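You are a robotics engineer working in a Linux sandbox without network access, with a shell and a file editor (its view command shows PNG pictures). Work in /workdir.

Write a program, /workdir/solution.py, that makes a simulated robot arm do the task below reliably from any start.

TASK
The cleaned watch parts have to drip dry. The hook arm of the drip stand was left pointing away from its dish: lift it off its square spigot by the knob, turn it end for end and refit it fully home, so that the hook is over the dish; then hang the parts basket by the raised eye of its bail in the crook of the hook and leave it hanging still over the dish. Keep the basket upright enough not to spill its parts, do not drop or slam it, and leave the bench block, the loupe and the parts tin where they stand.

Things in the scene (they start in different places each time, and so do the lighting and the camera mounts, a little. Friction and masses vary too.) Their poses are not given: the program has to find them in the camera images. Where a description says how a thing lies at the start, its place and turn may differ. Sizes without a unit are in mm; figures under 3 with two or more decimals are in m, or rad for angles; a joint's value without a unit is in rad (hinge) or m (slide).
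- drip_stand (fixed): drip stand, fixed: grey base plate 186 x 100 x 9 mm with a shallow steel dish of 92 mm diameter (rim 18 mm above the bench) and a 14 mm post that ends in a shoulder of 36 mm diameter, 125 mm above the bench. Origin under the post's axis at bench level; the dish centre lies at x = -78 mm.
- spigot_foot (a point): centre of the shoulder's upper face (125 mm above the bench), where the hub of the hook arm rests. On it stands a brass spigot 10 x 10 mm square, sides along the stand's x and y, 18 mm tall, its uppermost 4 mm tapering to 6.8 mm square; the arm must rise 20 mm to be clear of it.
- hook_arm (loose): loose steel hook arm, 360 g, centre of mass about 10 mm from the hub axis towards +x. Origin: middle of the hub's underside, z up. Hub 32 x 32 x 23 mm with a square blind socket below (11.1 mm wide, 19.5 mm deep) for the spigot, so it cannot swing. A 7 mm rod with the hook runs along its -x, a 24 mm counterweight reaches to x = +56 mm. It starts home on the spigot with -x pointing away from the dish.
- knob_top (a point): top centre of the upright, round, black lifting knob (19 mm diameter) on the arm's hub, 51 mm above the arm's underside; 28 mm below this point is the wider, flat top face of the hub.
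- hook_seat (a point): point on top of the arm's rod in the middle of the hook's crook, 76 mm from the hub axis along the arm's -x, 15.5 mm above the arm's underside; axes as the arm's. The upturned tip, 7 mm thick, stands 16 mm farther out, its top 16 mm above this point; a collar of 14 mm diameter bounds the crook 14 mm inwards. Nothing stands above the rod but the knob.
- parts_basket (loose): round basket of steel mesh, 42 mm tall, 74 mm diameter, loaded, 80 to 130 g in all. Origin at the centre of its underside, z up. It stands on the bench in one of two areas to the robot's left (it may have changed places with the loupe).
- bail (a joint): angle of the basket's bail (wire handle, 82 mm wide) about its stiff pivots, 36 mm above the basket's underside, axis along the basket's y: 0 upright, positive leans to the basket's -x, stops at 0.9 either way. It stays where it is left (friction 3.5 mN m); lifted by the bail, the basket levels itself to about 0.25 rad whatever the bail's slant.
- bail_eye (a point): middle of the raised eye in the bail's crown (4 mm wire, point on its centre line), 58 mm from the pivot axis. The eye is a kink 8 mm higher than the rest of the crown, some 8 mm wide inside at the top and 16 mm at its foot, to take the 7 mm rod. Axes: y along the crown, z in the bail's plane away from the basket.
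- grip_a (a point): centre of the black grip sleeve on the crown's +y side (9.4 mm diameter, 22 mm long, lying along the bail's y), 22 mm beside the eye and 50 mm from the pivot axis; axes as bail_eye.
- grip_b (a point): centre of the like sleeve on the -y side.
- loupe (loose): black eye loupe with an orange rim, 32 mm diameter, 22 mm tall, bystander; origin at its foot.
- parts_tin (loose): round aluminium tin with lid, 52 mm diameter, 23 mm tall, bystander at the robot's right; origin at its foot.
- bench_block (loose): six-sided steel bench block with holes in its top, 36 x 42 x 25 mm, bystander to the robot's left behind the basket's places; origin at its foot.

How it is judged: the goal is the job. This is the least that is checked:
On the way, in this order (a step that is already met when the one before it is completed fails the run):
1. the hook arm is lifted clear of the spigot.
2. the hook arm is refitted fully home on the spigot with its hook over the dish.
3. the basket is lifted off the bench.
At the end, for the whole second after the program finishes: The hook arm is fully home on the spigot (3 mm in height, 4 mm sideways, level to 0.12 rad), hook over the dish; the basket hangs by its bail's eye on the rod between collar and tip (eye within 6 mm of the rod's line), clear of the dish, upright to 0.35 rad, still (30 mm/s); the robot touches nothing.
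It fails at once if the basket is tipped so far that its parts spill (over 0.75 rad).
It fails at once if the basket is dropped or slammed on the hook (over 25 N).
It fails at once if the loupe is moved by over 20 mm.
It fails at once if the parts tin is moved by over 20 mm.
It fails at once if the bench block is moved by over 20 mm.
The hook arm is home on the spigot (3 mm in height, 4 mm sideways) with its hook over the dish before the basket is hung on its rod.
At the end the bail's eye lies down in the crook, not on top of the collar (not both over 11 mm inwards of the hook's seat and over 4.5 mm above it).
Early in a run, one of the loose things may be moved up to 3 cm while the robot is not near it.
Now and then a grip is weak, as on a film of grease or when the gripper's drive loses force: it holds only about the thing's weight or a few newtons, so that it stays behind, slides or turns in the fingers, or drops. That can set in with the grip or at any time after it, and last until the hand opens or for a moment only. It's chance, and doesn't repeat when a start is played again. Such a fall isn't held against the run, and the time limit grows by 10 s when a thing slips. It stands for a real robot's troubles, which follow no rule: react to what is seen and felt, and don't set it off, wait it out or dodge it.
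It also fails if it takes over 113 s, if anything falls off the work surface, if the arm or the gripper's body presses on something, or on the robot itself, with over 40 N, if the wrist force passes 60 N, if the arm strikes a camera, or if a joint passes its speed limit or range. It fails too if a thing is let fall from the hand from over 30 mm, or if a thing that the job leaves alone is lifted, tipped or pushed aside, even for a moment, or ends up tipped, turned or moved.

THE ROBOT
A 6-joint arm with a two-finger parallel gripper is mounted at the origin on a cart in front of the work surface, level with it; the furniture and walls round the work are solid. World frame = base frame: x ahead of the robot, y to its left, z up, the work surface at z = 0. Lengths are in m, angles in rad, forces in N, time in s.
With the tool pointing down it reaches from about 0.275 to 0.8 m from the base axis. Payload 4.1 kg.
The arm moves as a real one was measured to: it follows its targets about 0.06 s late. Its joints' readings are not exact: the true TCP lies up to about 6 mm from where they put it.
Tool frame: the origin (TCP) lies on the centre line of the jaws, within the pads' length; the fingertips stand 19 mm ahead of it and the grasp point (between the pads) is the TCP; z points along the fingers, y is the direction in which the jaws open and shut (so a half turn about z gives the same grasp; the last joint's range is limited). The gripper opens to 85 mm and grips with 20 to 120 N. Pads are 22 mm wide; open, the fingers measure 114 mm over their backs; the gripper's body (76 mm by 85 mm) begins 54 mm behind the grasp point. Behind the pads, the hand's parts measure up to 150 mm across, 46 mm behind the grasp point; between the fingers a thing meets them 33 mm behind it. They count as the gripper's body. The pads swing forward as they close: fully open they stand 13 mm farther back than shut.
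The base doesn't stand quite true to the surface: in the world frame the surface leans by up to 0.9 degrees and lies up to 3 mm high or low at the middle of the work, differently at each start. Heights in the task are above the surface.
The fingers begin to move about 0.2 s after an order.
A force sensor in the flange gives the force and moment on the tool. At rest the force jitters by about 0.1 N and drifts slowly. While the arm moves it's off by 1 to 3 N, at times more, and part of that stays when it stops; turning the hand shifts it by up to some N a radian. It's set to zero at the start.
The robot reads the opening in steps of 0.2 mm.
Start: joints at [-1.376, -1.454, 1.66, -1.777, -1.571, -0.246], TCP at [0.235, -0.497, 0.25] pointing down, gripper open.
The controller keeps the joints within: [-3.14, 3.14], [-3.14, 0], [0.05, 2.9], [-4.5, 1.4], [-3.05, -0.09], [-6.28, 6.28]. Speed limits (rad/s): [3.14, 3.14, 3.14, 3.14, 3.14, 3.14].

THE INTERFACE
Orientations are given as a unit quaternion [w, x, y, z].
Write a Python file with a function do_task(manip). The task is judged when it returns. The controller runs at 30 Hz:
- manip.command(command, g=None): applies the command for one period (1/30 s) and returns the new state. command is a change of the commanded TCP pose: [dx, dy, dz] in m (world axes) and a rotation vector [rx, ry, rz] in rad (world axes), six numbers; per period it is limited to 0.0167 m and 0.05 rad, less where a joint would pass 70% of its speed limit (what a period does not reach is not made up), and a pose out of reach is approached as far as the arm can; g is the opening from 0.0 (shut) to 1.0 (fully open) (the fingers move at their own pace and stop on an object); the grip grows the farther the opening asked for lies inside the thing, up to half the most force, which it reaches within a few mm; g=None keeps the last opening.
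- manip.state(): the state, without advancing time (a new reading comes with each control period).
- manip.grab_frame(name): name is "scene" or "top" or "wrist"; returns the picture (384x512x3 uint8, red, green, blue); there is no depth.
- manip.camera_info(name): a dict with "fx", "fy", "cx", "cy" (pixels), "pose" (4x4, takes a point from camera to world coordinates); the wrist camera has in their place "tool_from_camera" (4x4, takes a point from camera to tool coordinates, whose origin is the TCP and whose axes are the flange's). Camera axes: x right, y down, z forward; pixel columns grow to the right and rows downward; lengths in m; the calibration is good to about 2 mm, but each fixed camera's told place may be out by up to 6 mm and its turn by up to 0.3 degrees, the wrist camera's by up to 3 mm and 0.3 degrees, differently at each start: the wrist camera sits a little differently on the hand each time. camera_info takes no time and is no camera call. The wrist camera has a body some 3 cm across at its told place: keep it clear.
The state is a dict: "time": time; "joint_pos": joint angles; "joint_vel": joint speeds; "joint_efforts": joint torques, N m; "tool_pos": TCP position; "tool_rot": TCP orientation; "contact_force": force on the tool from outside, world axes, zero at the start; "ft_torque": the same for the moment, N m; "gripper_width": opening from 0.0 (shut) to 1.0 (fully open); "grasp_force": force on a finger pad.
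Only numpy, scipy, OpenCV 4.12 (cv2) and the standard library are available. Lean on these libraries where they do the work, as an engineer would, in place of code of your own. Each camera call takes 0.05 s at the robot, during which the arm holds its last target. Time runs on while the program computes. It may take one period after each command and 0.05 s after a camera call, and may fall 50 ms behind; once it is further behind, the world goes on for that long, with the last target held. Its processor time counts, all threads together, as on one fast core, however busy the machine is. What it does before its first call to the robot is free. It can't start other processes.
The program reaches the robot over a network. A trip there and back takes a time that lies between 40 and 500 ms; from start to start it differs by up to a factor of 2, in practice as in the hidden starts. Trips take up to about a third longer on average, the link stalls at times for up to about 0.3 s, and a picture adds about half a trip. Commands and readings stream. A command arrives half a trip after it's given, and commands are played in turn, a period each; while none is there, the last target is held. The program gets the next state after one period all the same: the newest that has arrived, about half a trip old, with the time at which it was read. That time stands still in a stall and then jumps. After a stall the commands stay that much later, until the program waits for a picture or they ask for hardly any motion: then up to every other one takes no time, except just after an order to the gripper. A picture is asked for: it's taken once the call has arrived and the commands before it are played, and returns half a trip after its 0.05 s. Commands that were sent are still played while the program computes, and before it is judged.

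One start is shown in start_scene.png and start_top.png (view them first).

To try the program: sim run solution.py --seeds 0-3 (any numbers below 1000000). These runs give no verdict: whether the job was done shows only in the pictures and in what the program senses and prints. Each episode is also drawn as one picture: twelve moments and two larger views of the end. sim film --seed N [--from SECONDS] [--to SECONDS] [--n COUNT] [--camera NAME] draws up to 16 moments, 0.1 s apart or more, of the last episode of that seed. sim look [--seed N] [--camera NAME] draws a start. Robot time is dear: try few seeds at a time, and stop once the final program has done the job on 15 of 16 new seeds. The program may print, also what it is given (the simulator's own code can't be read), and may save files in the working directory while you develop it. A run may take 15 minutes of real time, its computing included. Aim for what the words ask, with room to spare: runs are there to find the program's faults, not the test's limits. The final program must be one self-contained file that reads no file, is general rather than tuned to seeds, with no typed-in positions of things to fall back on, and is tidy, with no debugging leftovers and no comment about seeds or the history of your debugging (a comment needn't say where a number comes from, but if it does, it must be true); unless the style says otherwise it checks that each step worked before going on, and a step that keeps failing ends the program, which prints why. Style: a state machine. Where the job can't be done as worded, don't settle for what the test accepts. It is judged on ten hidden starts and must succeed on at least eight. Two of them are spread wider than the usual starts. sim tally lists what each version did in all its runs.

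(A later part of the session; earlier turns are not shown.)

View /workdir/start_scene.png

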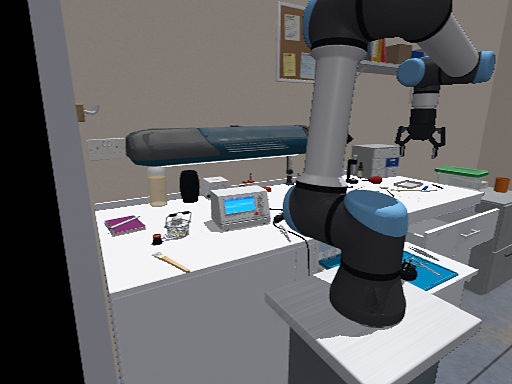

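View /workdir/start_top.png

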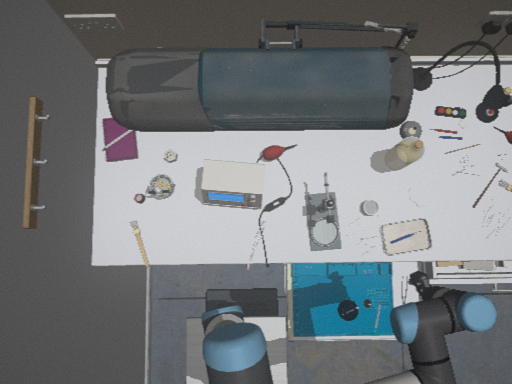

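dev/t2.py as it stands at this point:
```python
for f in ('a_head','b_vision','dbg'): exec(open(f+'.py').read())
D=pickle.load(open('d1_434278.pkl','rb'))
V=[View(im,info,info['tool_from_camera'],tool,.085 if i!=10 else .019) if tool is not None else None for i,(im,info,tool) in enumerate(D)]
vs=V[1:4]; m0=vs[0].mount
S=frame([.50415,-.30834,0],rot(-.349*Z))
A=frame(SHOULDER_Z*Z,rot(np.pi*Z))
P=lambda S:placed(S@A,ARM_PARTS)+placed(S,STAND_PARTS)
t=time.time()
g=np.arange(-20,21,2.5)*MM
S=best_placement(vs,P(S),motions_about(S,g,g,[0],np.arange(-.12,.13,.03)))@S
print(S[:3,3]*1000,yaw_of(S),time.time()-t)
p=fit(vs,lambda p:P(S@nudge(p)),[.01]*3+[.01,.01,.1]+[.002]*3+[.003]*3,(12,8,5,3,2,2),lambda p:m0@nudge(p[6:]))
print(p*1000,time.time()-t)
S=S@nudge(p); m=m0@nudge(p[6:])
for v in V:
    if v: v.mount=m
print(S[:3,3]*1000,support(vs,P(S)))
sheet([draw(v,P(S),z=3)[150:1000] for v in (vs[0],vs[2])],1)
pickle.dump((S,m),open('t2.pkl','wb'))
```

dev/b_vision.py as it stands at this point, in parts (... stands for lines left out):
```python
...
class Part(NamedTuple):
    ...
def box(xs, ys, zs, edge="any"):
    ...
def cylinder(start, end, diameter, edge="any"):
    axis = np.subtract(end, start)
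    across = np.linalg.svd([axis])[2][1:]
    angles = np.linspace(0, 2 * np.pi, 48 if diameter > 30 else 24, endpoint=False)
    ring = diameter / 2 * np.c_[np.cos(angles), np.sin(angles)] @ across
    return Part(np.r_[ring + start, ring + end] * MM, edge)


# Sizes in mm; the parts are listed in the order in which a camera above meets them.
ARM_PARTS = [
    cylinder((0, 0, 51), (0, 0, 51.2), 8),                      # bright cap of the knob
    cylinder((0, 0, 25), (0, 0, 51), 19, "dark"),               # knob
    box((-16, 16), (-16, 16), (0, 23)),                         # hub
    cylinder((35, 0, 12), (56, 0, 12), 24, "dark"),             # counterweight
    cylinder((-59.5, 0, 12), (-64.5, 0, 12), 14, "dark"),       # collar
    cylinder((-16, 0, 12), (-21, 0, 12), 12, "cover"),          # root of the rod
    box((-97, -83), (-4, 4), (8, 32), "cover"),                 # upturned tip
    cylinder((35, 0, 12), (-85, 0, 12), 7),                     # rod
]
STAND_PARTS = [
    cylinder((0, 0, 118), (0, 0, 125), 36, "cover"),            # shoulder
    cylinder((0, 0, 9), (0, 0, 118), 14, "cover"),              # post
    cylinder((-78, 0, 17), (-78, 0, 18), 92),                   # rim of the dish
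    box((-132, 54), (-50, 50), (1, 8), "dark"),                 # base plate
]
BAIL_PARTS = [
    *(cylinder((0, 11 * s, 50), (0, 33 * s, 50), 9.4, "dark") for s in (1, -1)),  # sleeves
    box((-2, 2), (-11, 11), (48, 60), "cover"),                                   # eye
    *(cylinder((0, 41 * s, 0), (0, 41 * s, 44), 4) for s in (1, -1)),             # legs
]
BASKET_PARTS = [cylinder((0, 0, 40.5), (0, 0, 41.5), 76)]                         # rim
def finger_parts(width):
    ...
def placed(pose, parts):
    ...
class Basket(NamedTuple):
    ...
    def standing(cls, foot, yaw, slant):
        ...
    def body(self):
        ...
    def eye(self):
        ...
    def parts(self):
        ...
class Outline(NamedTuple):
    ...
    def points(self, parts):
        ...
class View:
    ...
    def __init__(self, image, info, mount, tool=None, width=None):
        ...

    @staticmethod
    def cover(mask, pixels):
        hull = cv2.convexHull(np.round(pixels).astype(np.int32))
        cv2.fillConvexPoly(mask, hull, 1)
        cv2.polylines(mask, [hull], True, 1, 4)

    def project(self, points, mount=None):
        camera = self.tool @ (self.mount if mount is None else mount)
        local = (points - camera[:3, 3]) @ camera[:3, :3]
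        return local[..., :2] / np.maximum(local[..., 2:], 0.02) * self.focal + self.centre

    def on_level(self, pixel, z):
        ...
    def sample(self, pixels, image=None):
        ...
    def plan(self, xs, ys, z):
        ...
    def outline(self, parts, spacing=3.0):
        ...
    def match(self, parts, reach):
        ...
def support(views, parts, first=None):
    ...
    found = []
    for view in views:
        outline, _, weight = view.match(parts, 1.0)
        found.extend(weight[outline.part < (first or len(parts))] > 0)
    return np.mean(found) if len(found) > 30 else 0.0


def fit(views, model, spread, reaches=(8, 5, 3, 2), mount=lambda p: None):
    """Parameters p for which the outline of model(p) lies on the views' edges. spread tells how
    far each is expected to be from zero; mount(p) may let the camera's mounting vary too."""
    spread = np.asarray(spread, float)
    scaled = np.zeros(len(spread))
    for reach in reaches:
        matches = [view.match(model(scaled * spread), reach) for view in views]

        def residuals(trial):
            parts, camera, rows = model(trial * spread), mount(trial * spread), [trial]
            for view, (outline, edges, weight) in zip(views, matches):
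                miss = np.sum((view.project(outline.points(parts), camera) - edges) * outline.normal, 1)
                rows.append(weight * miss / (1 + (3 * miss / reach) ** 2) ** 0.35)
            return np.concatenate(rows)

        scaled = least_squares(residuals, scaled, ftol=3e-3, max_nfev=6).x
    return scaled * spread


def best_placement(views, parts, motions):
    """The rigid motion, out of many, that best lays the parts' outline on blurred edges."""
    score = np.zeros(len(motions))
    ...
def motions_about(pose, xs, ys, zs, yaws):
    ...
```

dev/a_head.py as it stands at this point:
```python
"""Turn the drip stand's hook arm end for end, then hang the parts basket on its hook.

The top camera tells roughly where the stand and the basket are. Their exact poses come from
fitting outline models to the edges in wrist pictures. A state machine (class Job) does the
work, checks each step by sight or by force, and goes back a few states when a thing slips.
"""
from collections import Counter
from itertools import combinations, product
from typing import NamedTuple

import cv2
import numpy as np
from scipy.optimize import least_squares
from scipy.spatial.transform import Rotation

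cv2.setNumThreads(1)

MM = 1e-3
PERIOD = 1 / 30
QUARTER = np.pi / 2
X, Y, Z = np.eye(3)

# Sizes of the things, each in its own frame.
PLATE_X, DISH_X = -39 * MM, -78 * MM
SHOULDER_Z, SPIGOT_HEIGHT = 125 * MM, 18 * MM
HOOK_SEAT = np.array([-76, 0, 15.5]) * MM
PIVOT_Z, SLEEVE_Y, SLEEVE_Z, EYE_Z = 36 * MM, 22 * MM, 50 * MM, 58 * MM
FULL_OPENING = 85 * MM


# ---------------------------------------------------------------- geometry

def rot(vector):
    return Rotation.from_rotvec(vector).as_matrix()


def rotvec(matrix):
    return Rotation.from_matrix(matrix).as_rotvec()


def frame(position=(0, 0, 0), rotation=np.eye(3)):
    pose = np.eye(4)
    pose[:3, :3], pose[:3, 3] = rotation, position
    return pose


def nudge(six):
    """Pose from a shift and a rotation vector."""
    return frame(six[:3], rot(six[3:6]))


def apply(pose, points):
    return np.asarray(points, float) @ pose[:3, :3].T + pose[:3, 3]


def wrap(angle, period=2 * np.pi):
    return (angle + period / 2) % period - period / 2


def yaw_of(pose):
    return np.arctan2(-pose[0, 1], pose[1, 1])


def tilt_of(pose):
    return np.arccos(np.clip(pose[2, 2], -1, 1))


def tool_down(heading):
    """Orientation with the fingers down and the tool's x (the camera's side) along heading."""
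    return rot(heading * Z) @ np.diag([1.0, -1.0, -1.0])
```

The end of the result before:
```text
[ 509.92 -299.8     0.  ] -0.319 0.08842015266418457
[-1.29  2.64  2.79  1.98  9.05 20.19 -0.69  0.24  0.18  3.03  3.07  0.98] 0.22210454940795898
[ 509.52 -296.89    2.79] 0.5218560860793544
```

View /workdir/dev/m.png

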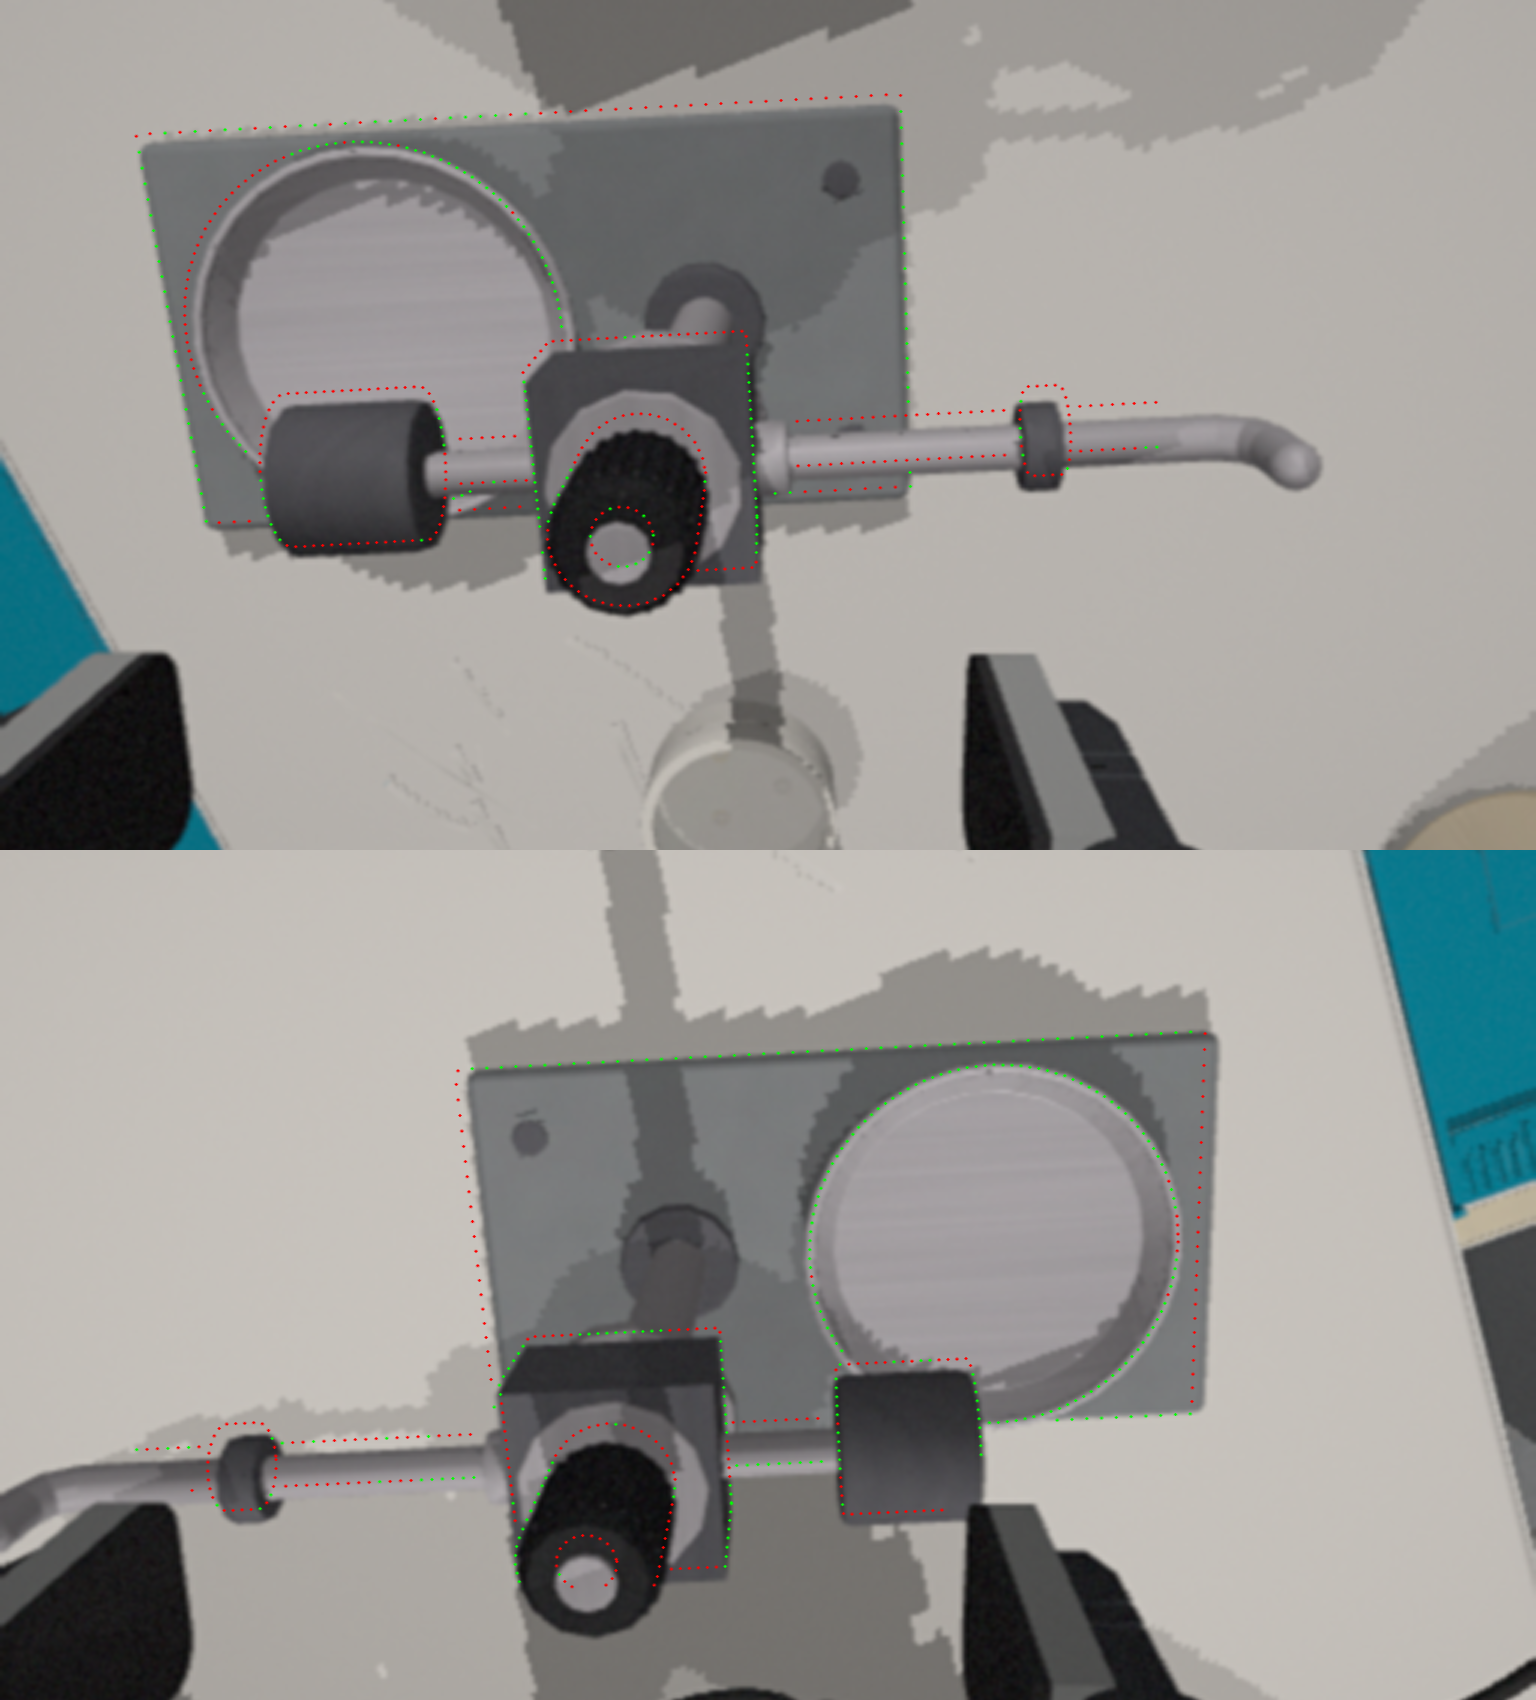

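```bash
cd /workdir/dev; cat > t2.py <<'E'
for f in ('a_head','b_vision','dbg'): exec(open(f+'.py').read())
D=pickle.load(open('d1_434278.pkl','rb'))
V=[View(im,info,info['tool_from_camera'],tool,.085 if i!=10 else .019) if tool is not None else None for i,(im,info,tool) in enumerate(D)]
print(D[1][1])
vs=V[1:4]; m0=vs[0].mount
S=frame([.50415,-.30834,0],rot(-.349*Z))
A=frame(SHOULDER_Z*Z,rot(np.pi*Z))
names=dict(cap=8,capz=51,kz=26,kd=19,cw0=35,cw1=56,cwd=24,cwz=12,c0=59.5,c1=64.5,cd=14,dish=92,dz=18,p0=-134,p1=52,py=50,kt=51)
def P(S,d=np.zeros(len(names))):
    class n: pass
    for (k,v),e in zip(names.items(),d): setattr(n,k,v+e)
    arm=[cylinder((0,0,n.capz),(0,0,n.capz+.2),n.cap),cylinder((0,0,n.kz),(0,0,n.kt),n.kd,'dark'),ARM_PARTS[2],cylinder((n.cw0,0,n.cwz),(n.cw1,0,n.cwz),n.cwd,'dark'),cylinder((-n.c0,0,12),(-n.c1,0,12),n.cd,'dark')]+ARM_PARTS[5:]
    st=STAND_PARTS[:2]+[cylinder((-78,0,n.dz-1),(-78,0,n.dz),n.dish),box((n.p0,n.p1),(-n.py,n.py),(1,8),'dark')]
    return placed(S@A,arm)+placed(S,st)
g=np.arange(-20,21,2.5)*MM
Ss=[]
for v in vs:
    s=best_placement([v],P(S),motions_about(S,g,g,[0],np.arange(-.12,.13,.03)))@S
    s=s@nudge(fit([v],lambda p:P(s@nudge(p)),[.01]*3+[.01,.01,.1],(12,8,5,3,2)))
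    print(s[:3,3]*1000,rotvec(s[:3,:3])*1000,support([v],P(s))); Ss.append(s)
cl=np.concatenate([p.points[::8] for p in P(np.eye(4))])
r=least_squares(lambda p:np.concatenate([(v.project(apply(Ss[0]@nudge(p),cl),m0@nudge(p[6:]))-v.project(apply(s,cl))).ravel() for v,s in zip(vs,Ss)]+[p[6:]/.003]),np.zeros(12))
print(r.x*1000,r.fun.std())
S=Ss[0]@nudge(r.x); m1=m0@nudge(r.x[6:])
for v in vs: v.mount=m1
p=fit(vs,lambda p:P(S@nudge(p),p[12:]),[.01]*3+[.01,.01,.1]+[.002]*3+[.003]*3+[1]*len(names),(4,3,2,2,2),lambda p:m1@nudge(p[6:]))
print(p[:12]*1000,{k:round(float(v+e),2) for (k,v),e in zip(names.items(),p[12:])})
S=S@nudge(p); m=m1@nudge(p[6:])
for v in V:
    if v: v.mount=m
print(S[:3,3]*1000,support(vs,P(S,p[12:])))
sheet([draw(v,P(S,p[12:]),z=3)[150:1000] for v in (vs[0],vs[2])],1)
pickle.dump((S,m),open('t2.pkl','wb'))
E
python3 - <<'E'
s=open('b_vision.py').read()
s=s.replace("""        scaled = least_squares(residuals, scaled, ftol=3e-3, max_nfev=6).x
""","""        scaled = least_squares(residuals, scaled, ftol=1e-3, max_nfev=8).x
        if mount:
            for view in views:
                view.mount = mount(scaled * spread)
""").replace("mount=lambda p: None","mount=None").replace("model(trial * spread), mount(trial * spread), [trial]","model(trial * spread), mount and mount(trial * spread), [trial]")
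open('b_vision.py','w').write(s)
E
OPENBLAS_NUM_THREADS=1 python3 t2.py
```

View /workdir/dev/m.png

```text
{'fx': 427.0152935331662, 'fy': 427.0152935331662, 'cx': 260.2652006469955, 'cy': 195.4997606362802, 'tool_from_camera': array([[-0.  , -0.96, -0.27,  0.07],
       [ 1.  , -0.  ,  0.  ,  0.02],
       [-0.  , -0.27,  0.96, -0.12],
       [ 0.  ,  0.  ,  0.  ,  1.  ]])}
[ 509.79 -300.22    4.  ] [  -4.05    2.36 -300.84] 0.8468809073724007
[ 511.81 -297.94    5.68] [  -1.68    3.74 -298.97] 0.8938053097345132
[ 509.47 -296.19    4.63] [  -3.55   12.63 -294.98] 0.8545454545454545
[-0.55  1.92  0.91 -1.42  3.75  2.16  0.59 -1.88 -0.51 -0.65 -4.3  -1.19] 0.2983703551066598
[ 1.34  0.01  1.37  1.08 -9.17 -0.83 -0.46  1.11  0.37  2.79  0.59  0.17] {'cap': 7.91, 'capz': 51.38, 'kz': 28.19, 'kd': 19.74, 'cw0': 34.58, 'cw1': 55.75, 'cwd': 23.8, 'cwz': 12.03, 'c0': 56.98, 'c1': 62.05, 'cd': 13.78, 'dish': 92.85, 'dz': 19.16, 'p0': -135.25, 'p1': 50.17, 'py': 49.87, 'kt': 47.99}
[ 511.13 -298.6     6.27] 0.9552238805970149
```

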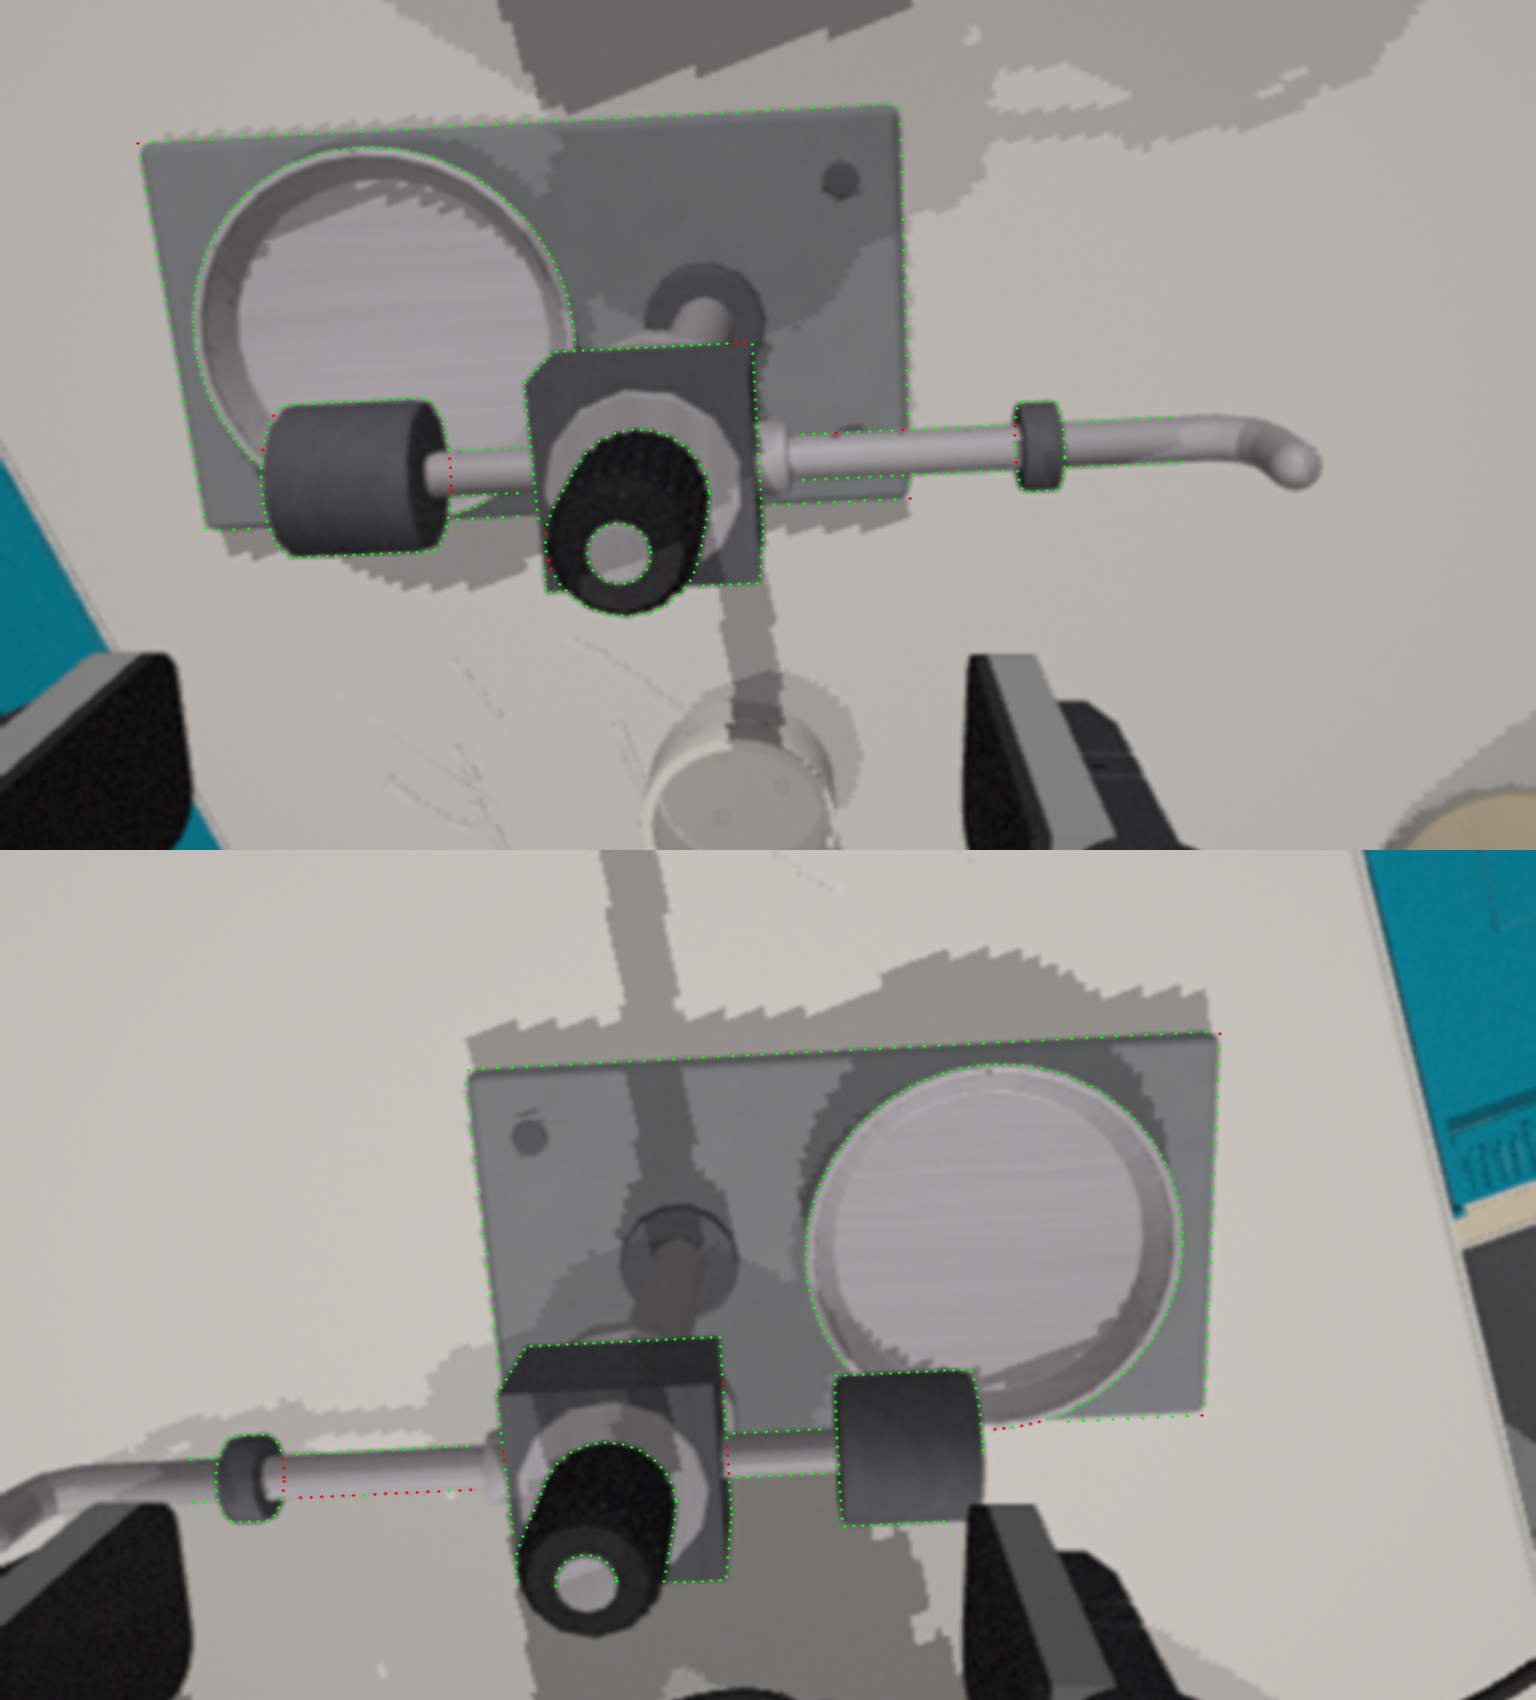

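```bash
cd /workdir/dev; python3 - <<'E'
s=open('b_vision.py').read()
s=s.replace("cylinder((0, 0, 51), (0, 0, 51.2), 8),  ","cylinder((0, 0, 51.3), (0, 0, 51.5), 8),")
s=s.replace('cylinder((0, 0, 25), (0, 0, 51), 19, "dark"),  ','cylinder((0, 0, 28), (0, 0, 48), 19.7, "dark"),')
s=s.replace('cylinder((35, 0, 12), (56, 0, 12), 24, "dark"),    ','cylinder((34.5, 0, 12), (55.8, 0, 12), 24, "dark"),')
s=s.replace('cylinder((-59.5, 0, 12), (-64.5, 0, 12), 14, "dark"),','cylinder((-57, 0, 12), (-62, 0, 12), 14, "dark"),    ')
s=s.replace('cylinder((-78, 0, 17), (-78, 0, 18), 92),','cylinder((-78, 0, 18), (-78, 0, 19), 93),')
s=s.replace('box((-132, 54), (-50, 50), (1, 8), "dark"),    ','box((-135.5, 50.3), (-50, 50), (1, 8), "dark"),')
open('b_vision.py','w').write(s)
s=open('a_head.py').read().replace("-39 * MM","-43 * MM")
open('a_head.py','w').write(s)
E
cat > c_locate.py <<'E'
# ---------------------------------------------------------------- finding the things

def spot_stand(view):
    """Rough pose of the stand from the top camera: a grey oblong with a dish in it."""
    xs, ys = np.arange(0.22, 0.82, CELL), np.arange(-0.7, 0.2, CELL)
    grey = view.plan(xs, ys, 9 * MM).mean(2)
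    grey = np.clip(grey / np.percentile(grey, 75), 0.65, 0.95)
    half = 48
    gx, gy = np.mgrid[-half:half + 1, -half:half + 1] * CELL
    found = []
    for yaw in np.linspace(-np.pi, np.pi, 72, endpoint=False):
        x, y = gx * np.cos(yaw) + gy * np.sin(yaw), gy * np.cos(yaw) - gx * np.sin(yaw)
        outside = np.maximum(abs(x) - 93 * MM, abs(y) - 50 * MM)
        plate = (outside < 0) & (np.hypot(x + PLATE_X - DISH_X, y) > 44 * MM)
        border = (outside > 0) & (outside < 15 * MM)
        kernel = (border / border.sum() - plate / plate.sum()).astype(np.float32)
        _, score, _, (j, i) = cv2.minMaxLoc(cv2.matchTemplate(grey, kernel, cv2.TM_CCORR))
        found.append((score, frame((xs[i + half], ys[j + half], 0), rot(yaw * Z))))
    return max(found, key=lambda item: item[0])[1] @ frame(-PLATE_X * X)


def spot_basket(view):
    """Rough place of the basket from the top camera: a disc of fine mesh with brass in it."""
    xs, ys = np.arange(0.33, 0.72, CELL), np.arange(-0.45, 0.52, CELL)
    plan = view.plan(xs, ys, 20 * MM)
    grey = plan.mean(2)
    white = np.percentile(grey, 75)
    disc = cv2.getStructuringElement(cv2.MORPH_ELLIPSE, (31, 31)).astype(np.float32)
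    mesh = np.minimum(abs(grey - cv2.medianBlur(grey, 5)) / white, 0.05)
    brass = np.minimum(plan[..., 0], 1.2 * plan[..., 1]) - plan[..., 2] > 0.18 * white
    brass = np.minimum(cv2.filter2D(brass.astype(np.float32), -1, disc) / 30, 1)
    j, i = cv2.minMaxLoc(cv2.filter2D(mesh, -1, disc) * (1 + brass))[3]
    return np.array([xs[i], ys[j], 0])


def on_spigot(stand, yaw=0.0, height=0.0):
    """Pose of the arm on the spigot's axis; at yaw 0 the hook is over the dish."""
    return stand @ frame((SHOULDER_Z + height) * Z, rot(yaw * Z))


def locate_stand(views, rough):
    """Stand pose, wrist camera mounting and support, from views all round the untouched arm."""
    def parts(stand):
        return placed(on_spigot(stand, np.pi), ARM_PARTS) + placed(stand, STAND_PARTS)

    def seen_in(view):
        shifts = np.arange(-25, 26, 2.5) * MM
        motions = motions_about(rough, shifts, shifts, [0], np.linspace(-0.16, 0.16, 9))
        start = best_placement([view], parts(rough), motions) @ rough
        return start @ nudge(fit([view], lambda p: parts(start @ nudge(p)), spread[:6], (12, 8, 5, 3, 2)))

    def disagreement(p):
        rows = [view.project(apply(singles[0] @ nudge(p), marks), told @ nudge(p[6:]))
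                - view.project(apply(single, marks)) for view, single in zip(views, singles)]
        return np.r_[np.ravel(rows), p[6:] / spread[6:]]

    spread = np.array([10 * MM] * 3 + [0.01, 0.01, 0.1] + [1.5 * MM] * 3 + [0.003] * 3)
    told = views[0].mount
    singles = [seen_in(view) for view in views]
    marks = np.concatenate([part.points[::8] for part in parts(frame())])
    p = least_squares(disagreement, np.zeros(12), x_scale=spread).x
    stand, mount = singles[0] @ nudge(p), told @ nudge(p[6:])
    for view in views:
        view.mount = mount
    p = fit(views, lambda p: parts(stand @ nudge(p)), spread, (4, 2, 2), lambda p: mount @ nudge(p[6:]))
    stand = stand @ nudge(p)
    return stand, views[0].mount, min(support([view], parts(stand)) for view in views)


def locate_arm(view, stand, expected):
    """Pose of the arm: near the expected one, else anywhere on the spigot's axis, else None."""
    def refined(start):
        spread = [3 * MM] * 3 + [0.04, 0.04, 0.1]
        pose = start @ nudge(fit([view], lambda p: placed(start @ nudge(p), ARM_PARTS), spread))
        return support([view], placed(pose, ARM_PARTS)), pose

    found = [refined(expected)]
    if found[0][0] < SURE:
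        starts = []
        for yaw in np.linspace(0, 2 * np.pi, 12, endpoint=False):
            pose = on_spigot(stand, yaw, 12 * MM)
            motions = motions_about(pose, [0], [0], np.arange(-12, 18, 2) * MM, np.linspace(-0.25, 0.25, 15))
            starts.append(best_placement([view], placed(pose, ARM_PARTS), motions) @ pose)
        starts.sort(key=lambda pose: -support([view], placed(pose, ARM_PARTS)))
        found += map(refined, starts[:3])
    score, pose = max(found, key=lambda item: item[0])
    return pose if score > CREDIBLE else None


def sleeve_spots(view, z):
    """Pixels of black blobs that have about the size of a grip sleeve at height z."""
    value = view.image.max(2)
    distance = (view.tool @ view.mount)[2, 3] - z
    area = 22 * 9.4 * (MM * view.focal[0] / distance) ** 2
    spots = []
    for level in np.percentile(value, 85) * np.array([0.22, 0.14, 0.32]):
        black = ((value < level) & (view.hand == 0)).astype(np.uint8)
        black = cv2.morphologyEx(black, cv2.MORPH_OPEN, cv2.getStructuringElement(cv2.MORPH_ELLIPSE, (9, 9)))
        _, _, stats, centres = cv2.connectedComponentsWithStats(black)
        for size, centre in zip(stats[:, cv2.CC_STAT_AREA], centres):
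            if 0.45 < size / area < 1.7 and all(np.linalg.norm(centre - spot) > 4 for spot in spots):
                spots.append(centre)
    return spots


def refine_standing(views, start):
    """Support and pose of a basket that stands on something, from a pose near it."""
    def basket(p):
        body = start.body @ frame(PIVOT_Z * Z) @ nudge(p)
        return Basket(body @ frame(rotation=rot(-(start.slant + p[6]) * Y)), start.slant + p[6])

    found = basket(fit(views, lambda p: basket(p).parts(), [5 * MM] * 3 + [0.01, 0.01, 0.1, 0.2]))
    return support(views, found.parts()), found


def locate_standing_basket(view, bench_z):
    """Find the basket by its pair of sleeves; the rim tells how the bail slants. None if unseen."""
    starts = []
    for pair in combinations(sleeve_spots(view, bench_z + PIVOT_Z + 0.85 * SLEEVE_Z), 2):
        for slant in np.linspace(-0.9, 0.9, 31):
            a, b = (view.on_level(spot, bench_z + PIVOT_Z + SLEEVE_Z * np.cos(slant)) for spot in pair)
            if abs(np.linalg.norm(a - b) - 2 * SLEEVE_Y) < 7 * MM:
                yaw = np.arctan2(b[0] - a[0], a[1] - b[1])
                crown = apply(Basket.standing(np.zeros(3), yaw, slant).bail, SLEEVE_Z * Z)
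                starts.append(Basket.standing((a + b) / 2 - crown, yaw, slant))
    starts.sort(key=lambda basket: -support([view], basket.parts()))
    score, basket = max((refine_standing([view], start) for start in starts[:5]),
                        key=lambda item: item[0], default=(0, None))
    return basket if score > CREDIBLE else None


def locate_swung_basket(view, expected, pivot, sags):
    """Pose of a basket that may have swung about pivot (a point of the bail) and sunk by one of
    sags from where it is expected. None if it is not there."""
    def moved(start, p):
        return Basket(start.bail @ frame(pivot) @ nudge(p) @ frame(-pivot), start.slant + p[6])

    def refined(start):
        spread = [2 * MM, 3 * MM, 4 * MM, 0.1, 0.1, 0.1, 0.1]
        basket = moved(start, fit([view], lambda p: moved(start, p).parts(), spread))
        return support([view], basket.parts()), basket

    found = [refined(expected)]
    if found[0][0] < SURE:
        starts = [moved(expected, np.array([0, 0, -sag, swing, 0, 0, 0]))
                  for sag in sags for swing in np.linspace(-0.45, 0.45, 19)]
        starts.sort(key=lambda basket: -support([view], basket.parts()))
        found += map(refined, starts[:4])
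    score, basket = max(found, key=lambda item: item[0])
    return basket if score > CREDIBLE else None


E
python3 - <<'E'
s=open('a_head.py').read().replace("FULL_OPENING = 85 * MM\n","""FULL_OPENING = 85 * MM

# Vision.
CELL = 2.5 * MM                 # grid of the top camera's searches
CREDIBLE, SURE = 0.65, 0.82     # shares of an outline that lie on picture edges
""")
open('a_head.py','w').write(s)
E
cat > t3.py <<'E'
for f in ('a_head','b_vision','c_locate','dbg'): exec(open(f+'.py').read())
D=pickle.load(open('d1_434278.pkl','rb'))
V=[View(im,info,info['tool_from_camera'],tool,.085 if i!=10 else .019) if tool is not None else View(im,info,info['pose']) for i,(im,info,tool) in enumerate(D)]
t=time.time()
S,m,sup=locate_stand(V[1:4],spot_stand(V[0])); print(S[:3,3]*1000,rotvec(S[:3,:3])*1000,sup,time.time()-t,(m-D[1][1]['tool_from_camera'])[:3,3]*1000)
for i in (5,6,7,8,9,10): V[i].mount=m
for v in V[1:4]:
  for y in (np.pi,0):
    t=time.time();a=np.linalg.inv(on_spigot(S,np.pi))@locate_arm(v,S,on_spigot(S,y,.02*(y==0))); print(a[:3,3]*1000,rotvec(a[:3,:3])*1000,time.time()-t)
print(spot_basket(V[0]))
for i in (7,8,9):
    t=time.time();b=locate_standing_basket(V[i],S[2,3])
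    if b: B=b;print(b.body[:3,3]*1000,yaw_of(b.body),b.slant,support([V[i]],b.parts()),time.time()-t)
sup,b=refine_standing(V[7:10],B);print(b.body[:3,3]*1000,yaw_of(b.body),b.slant,sup)
ims=[draw(V[i],b.parts(),z=4) for i in (7,8,9,10)]
for im,i in zip(ims,(7,8,9,10)): im[cv2.resize(V[i].hand,None,fx=4,fy=4)>0,0]=150
sheet([im[500:1450,400:1400] for im in ims],2)
# lamp and instrument: top ray against scene picture
for px in ((135,128),(200,130)):
    for z in (.2,.25,.3,.35): p=V[0].on_level(np.array(px),z); print(p,V[11].project(p))
for px in ((203,151),(201,177),(200,197),(259,203)):
    for z in (0,.08,.1,.12): p=V[0].on_level(np.array(px),z); print(px,p*1000,V[11].project(p))
E
OPENBLAS_NUM_THREADS=1 python3 t3.py
```

View /workdir/dev/m.png

```text
[ 511.13 -298.57    6.1 ] [  -5.1    -2.92 -299.48] 0.9185336048879837 0.3292670249938965 [ 0.85  0.16 -0.  ]
[-0.17  0.12 -0.21] [0.84 6.61 2.87] 0.014676809310913086
[-0.17  0.12 -0.21] [0.84 6.61 2.87] 0.20196914672851562
[ 0.22 -0.05  0.6 ] [0.97 0.99 0.56] 0.013858795166015625
[ 0.22 -0.05  0.6 ] [0.97 0.99 0.56] 0.18012213706970215
[-0.02  0.16  0.06] [ 8.28 -0.57  1.25] 0.01814579963684082
[-0.02  0.16  0.06] [ 8.28 -0.57  1.25] 0.1908864974975586
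[0.53 0.2  0.  ]
[539.62 202.82   2.72] 2.9133456146370835 -0.4967960310528681 0.9076923076923077 0.1601886749267578
[540.8  202.5    1.16] 2.9130434470615807 -0.5079804331902265 0.8930041152263375 0.16896629333496094
[540.79 202.41   1.12] 2.914596196331648 -0.5159374525020601 0.8876582278481012
[0.7  0.28 0.2 ] [142.36 165.99]
[0.68 0.27 0.25] [145.94 151.6 ]
[0.67 0.26 0.3 ] [149.65 136.69]
[0.66 0.25 0.35] [153.49 121.23]
[0.7  0.09 0.2 ] [196.15 162.17]
[0.68 0.09 0.25] [198.31 149.04]
[0.67 0.08 0.3 ] [200.56 135.39]
[0.66 0.08 0.35] [202.91 121.17]
(203, 151) [679.02 102.14   0.  ] [197.51 214.79]
(203, 151) [661.25  94.28  80.  ] [200.4  195.55]
(203, 151) [656.81  92.31 100.  ] [201.15 190.56]
(203, 151) [652.37  90.35 120.  ] [201.91 185.51]
(201, 177) [589.3  105.69   0.  ] [205.08 222.36]
(201, 177) [576.47  97.63  80.  ] [207.95 201.54]
(201, 177) [573.26  95.61 100.  ] [208.69 196.16]
(201, 177) [570.06  93.6  120.  ] [209.44 190.71]
(200, 197) [521.24 106.57   0.  ] [212.1  228.78]
(200, 197) [512.15  98.47  80.  ] [214.9 206.6]
(200, 197) [509.88  96.44 100.  ] [215.62 200.89]
(200, 197) [507.61  94.42 120.  ] [216.36 195.1 ]
(259, 203) [505.74 -92.12   0.  ] [264.47 220.5 ]
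(259, 203) [497.5  -89.29  80.  ] [265.52 200.23]
(259, 203) [495.44 -88.59 100.  ] [265.8 195. ]
(259, 203) [493.39 -87.88 120.  ] [266.07 189.68]
```

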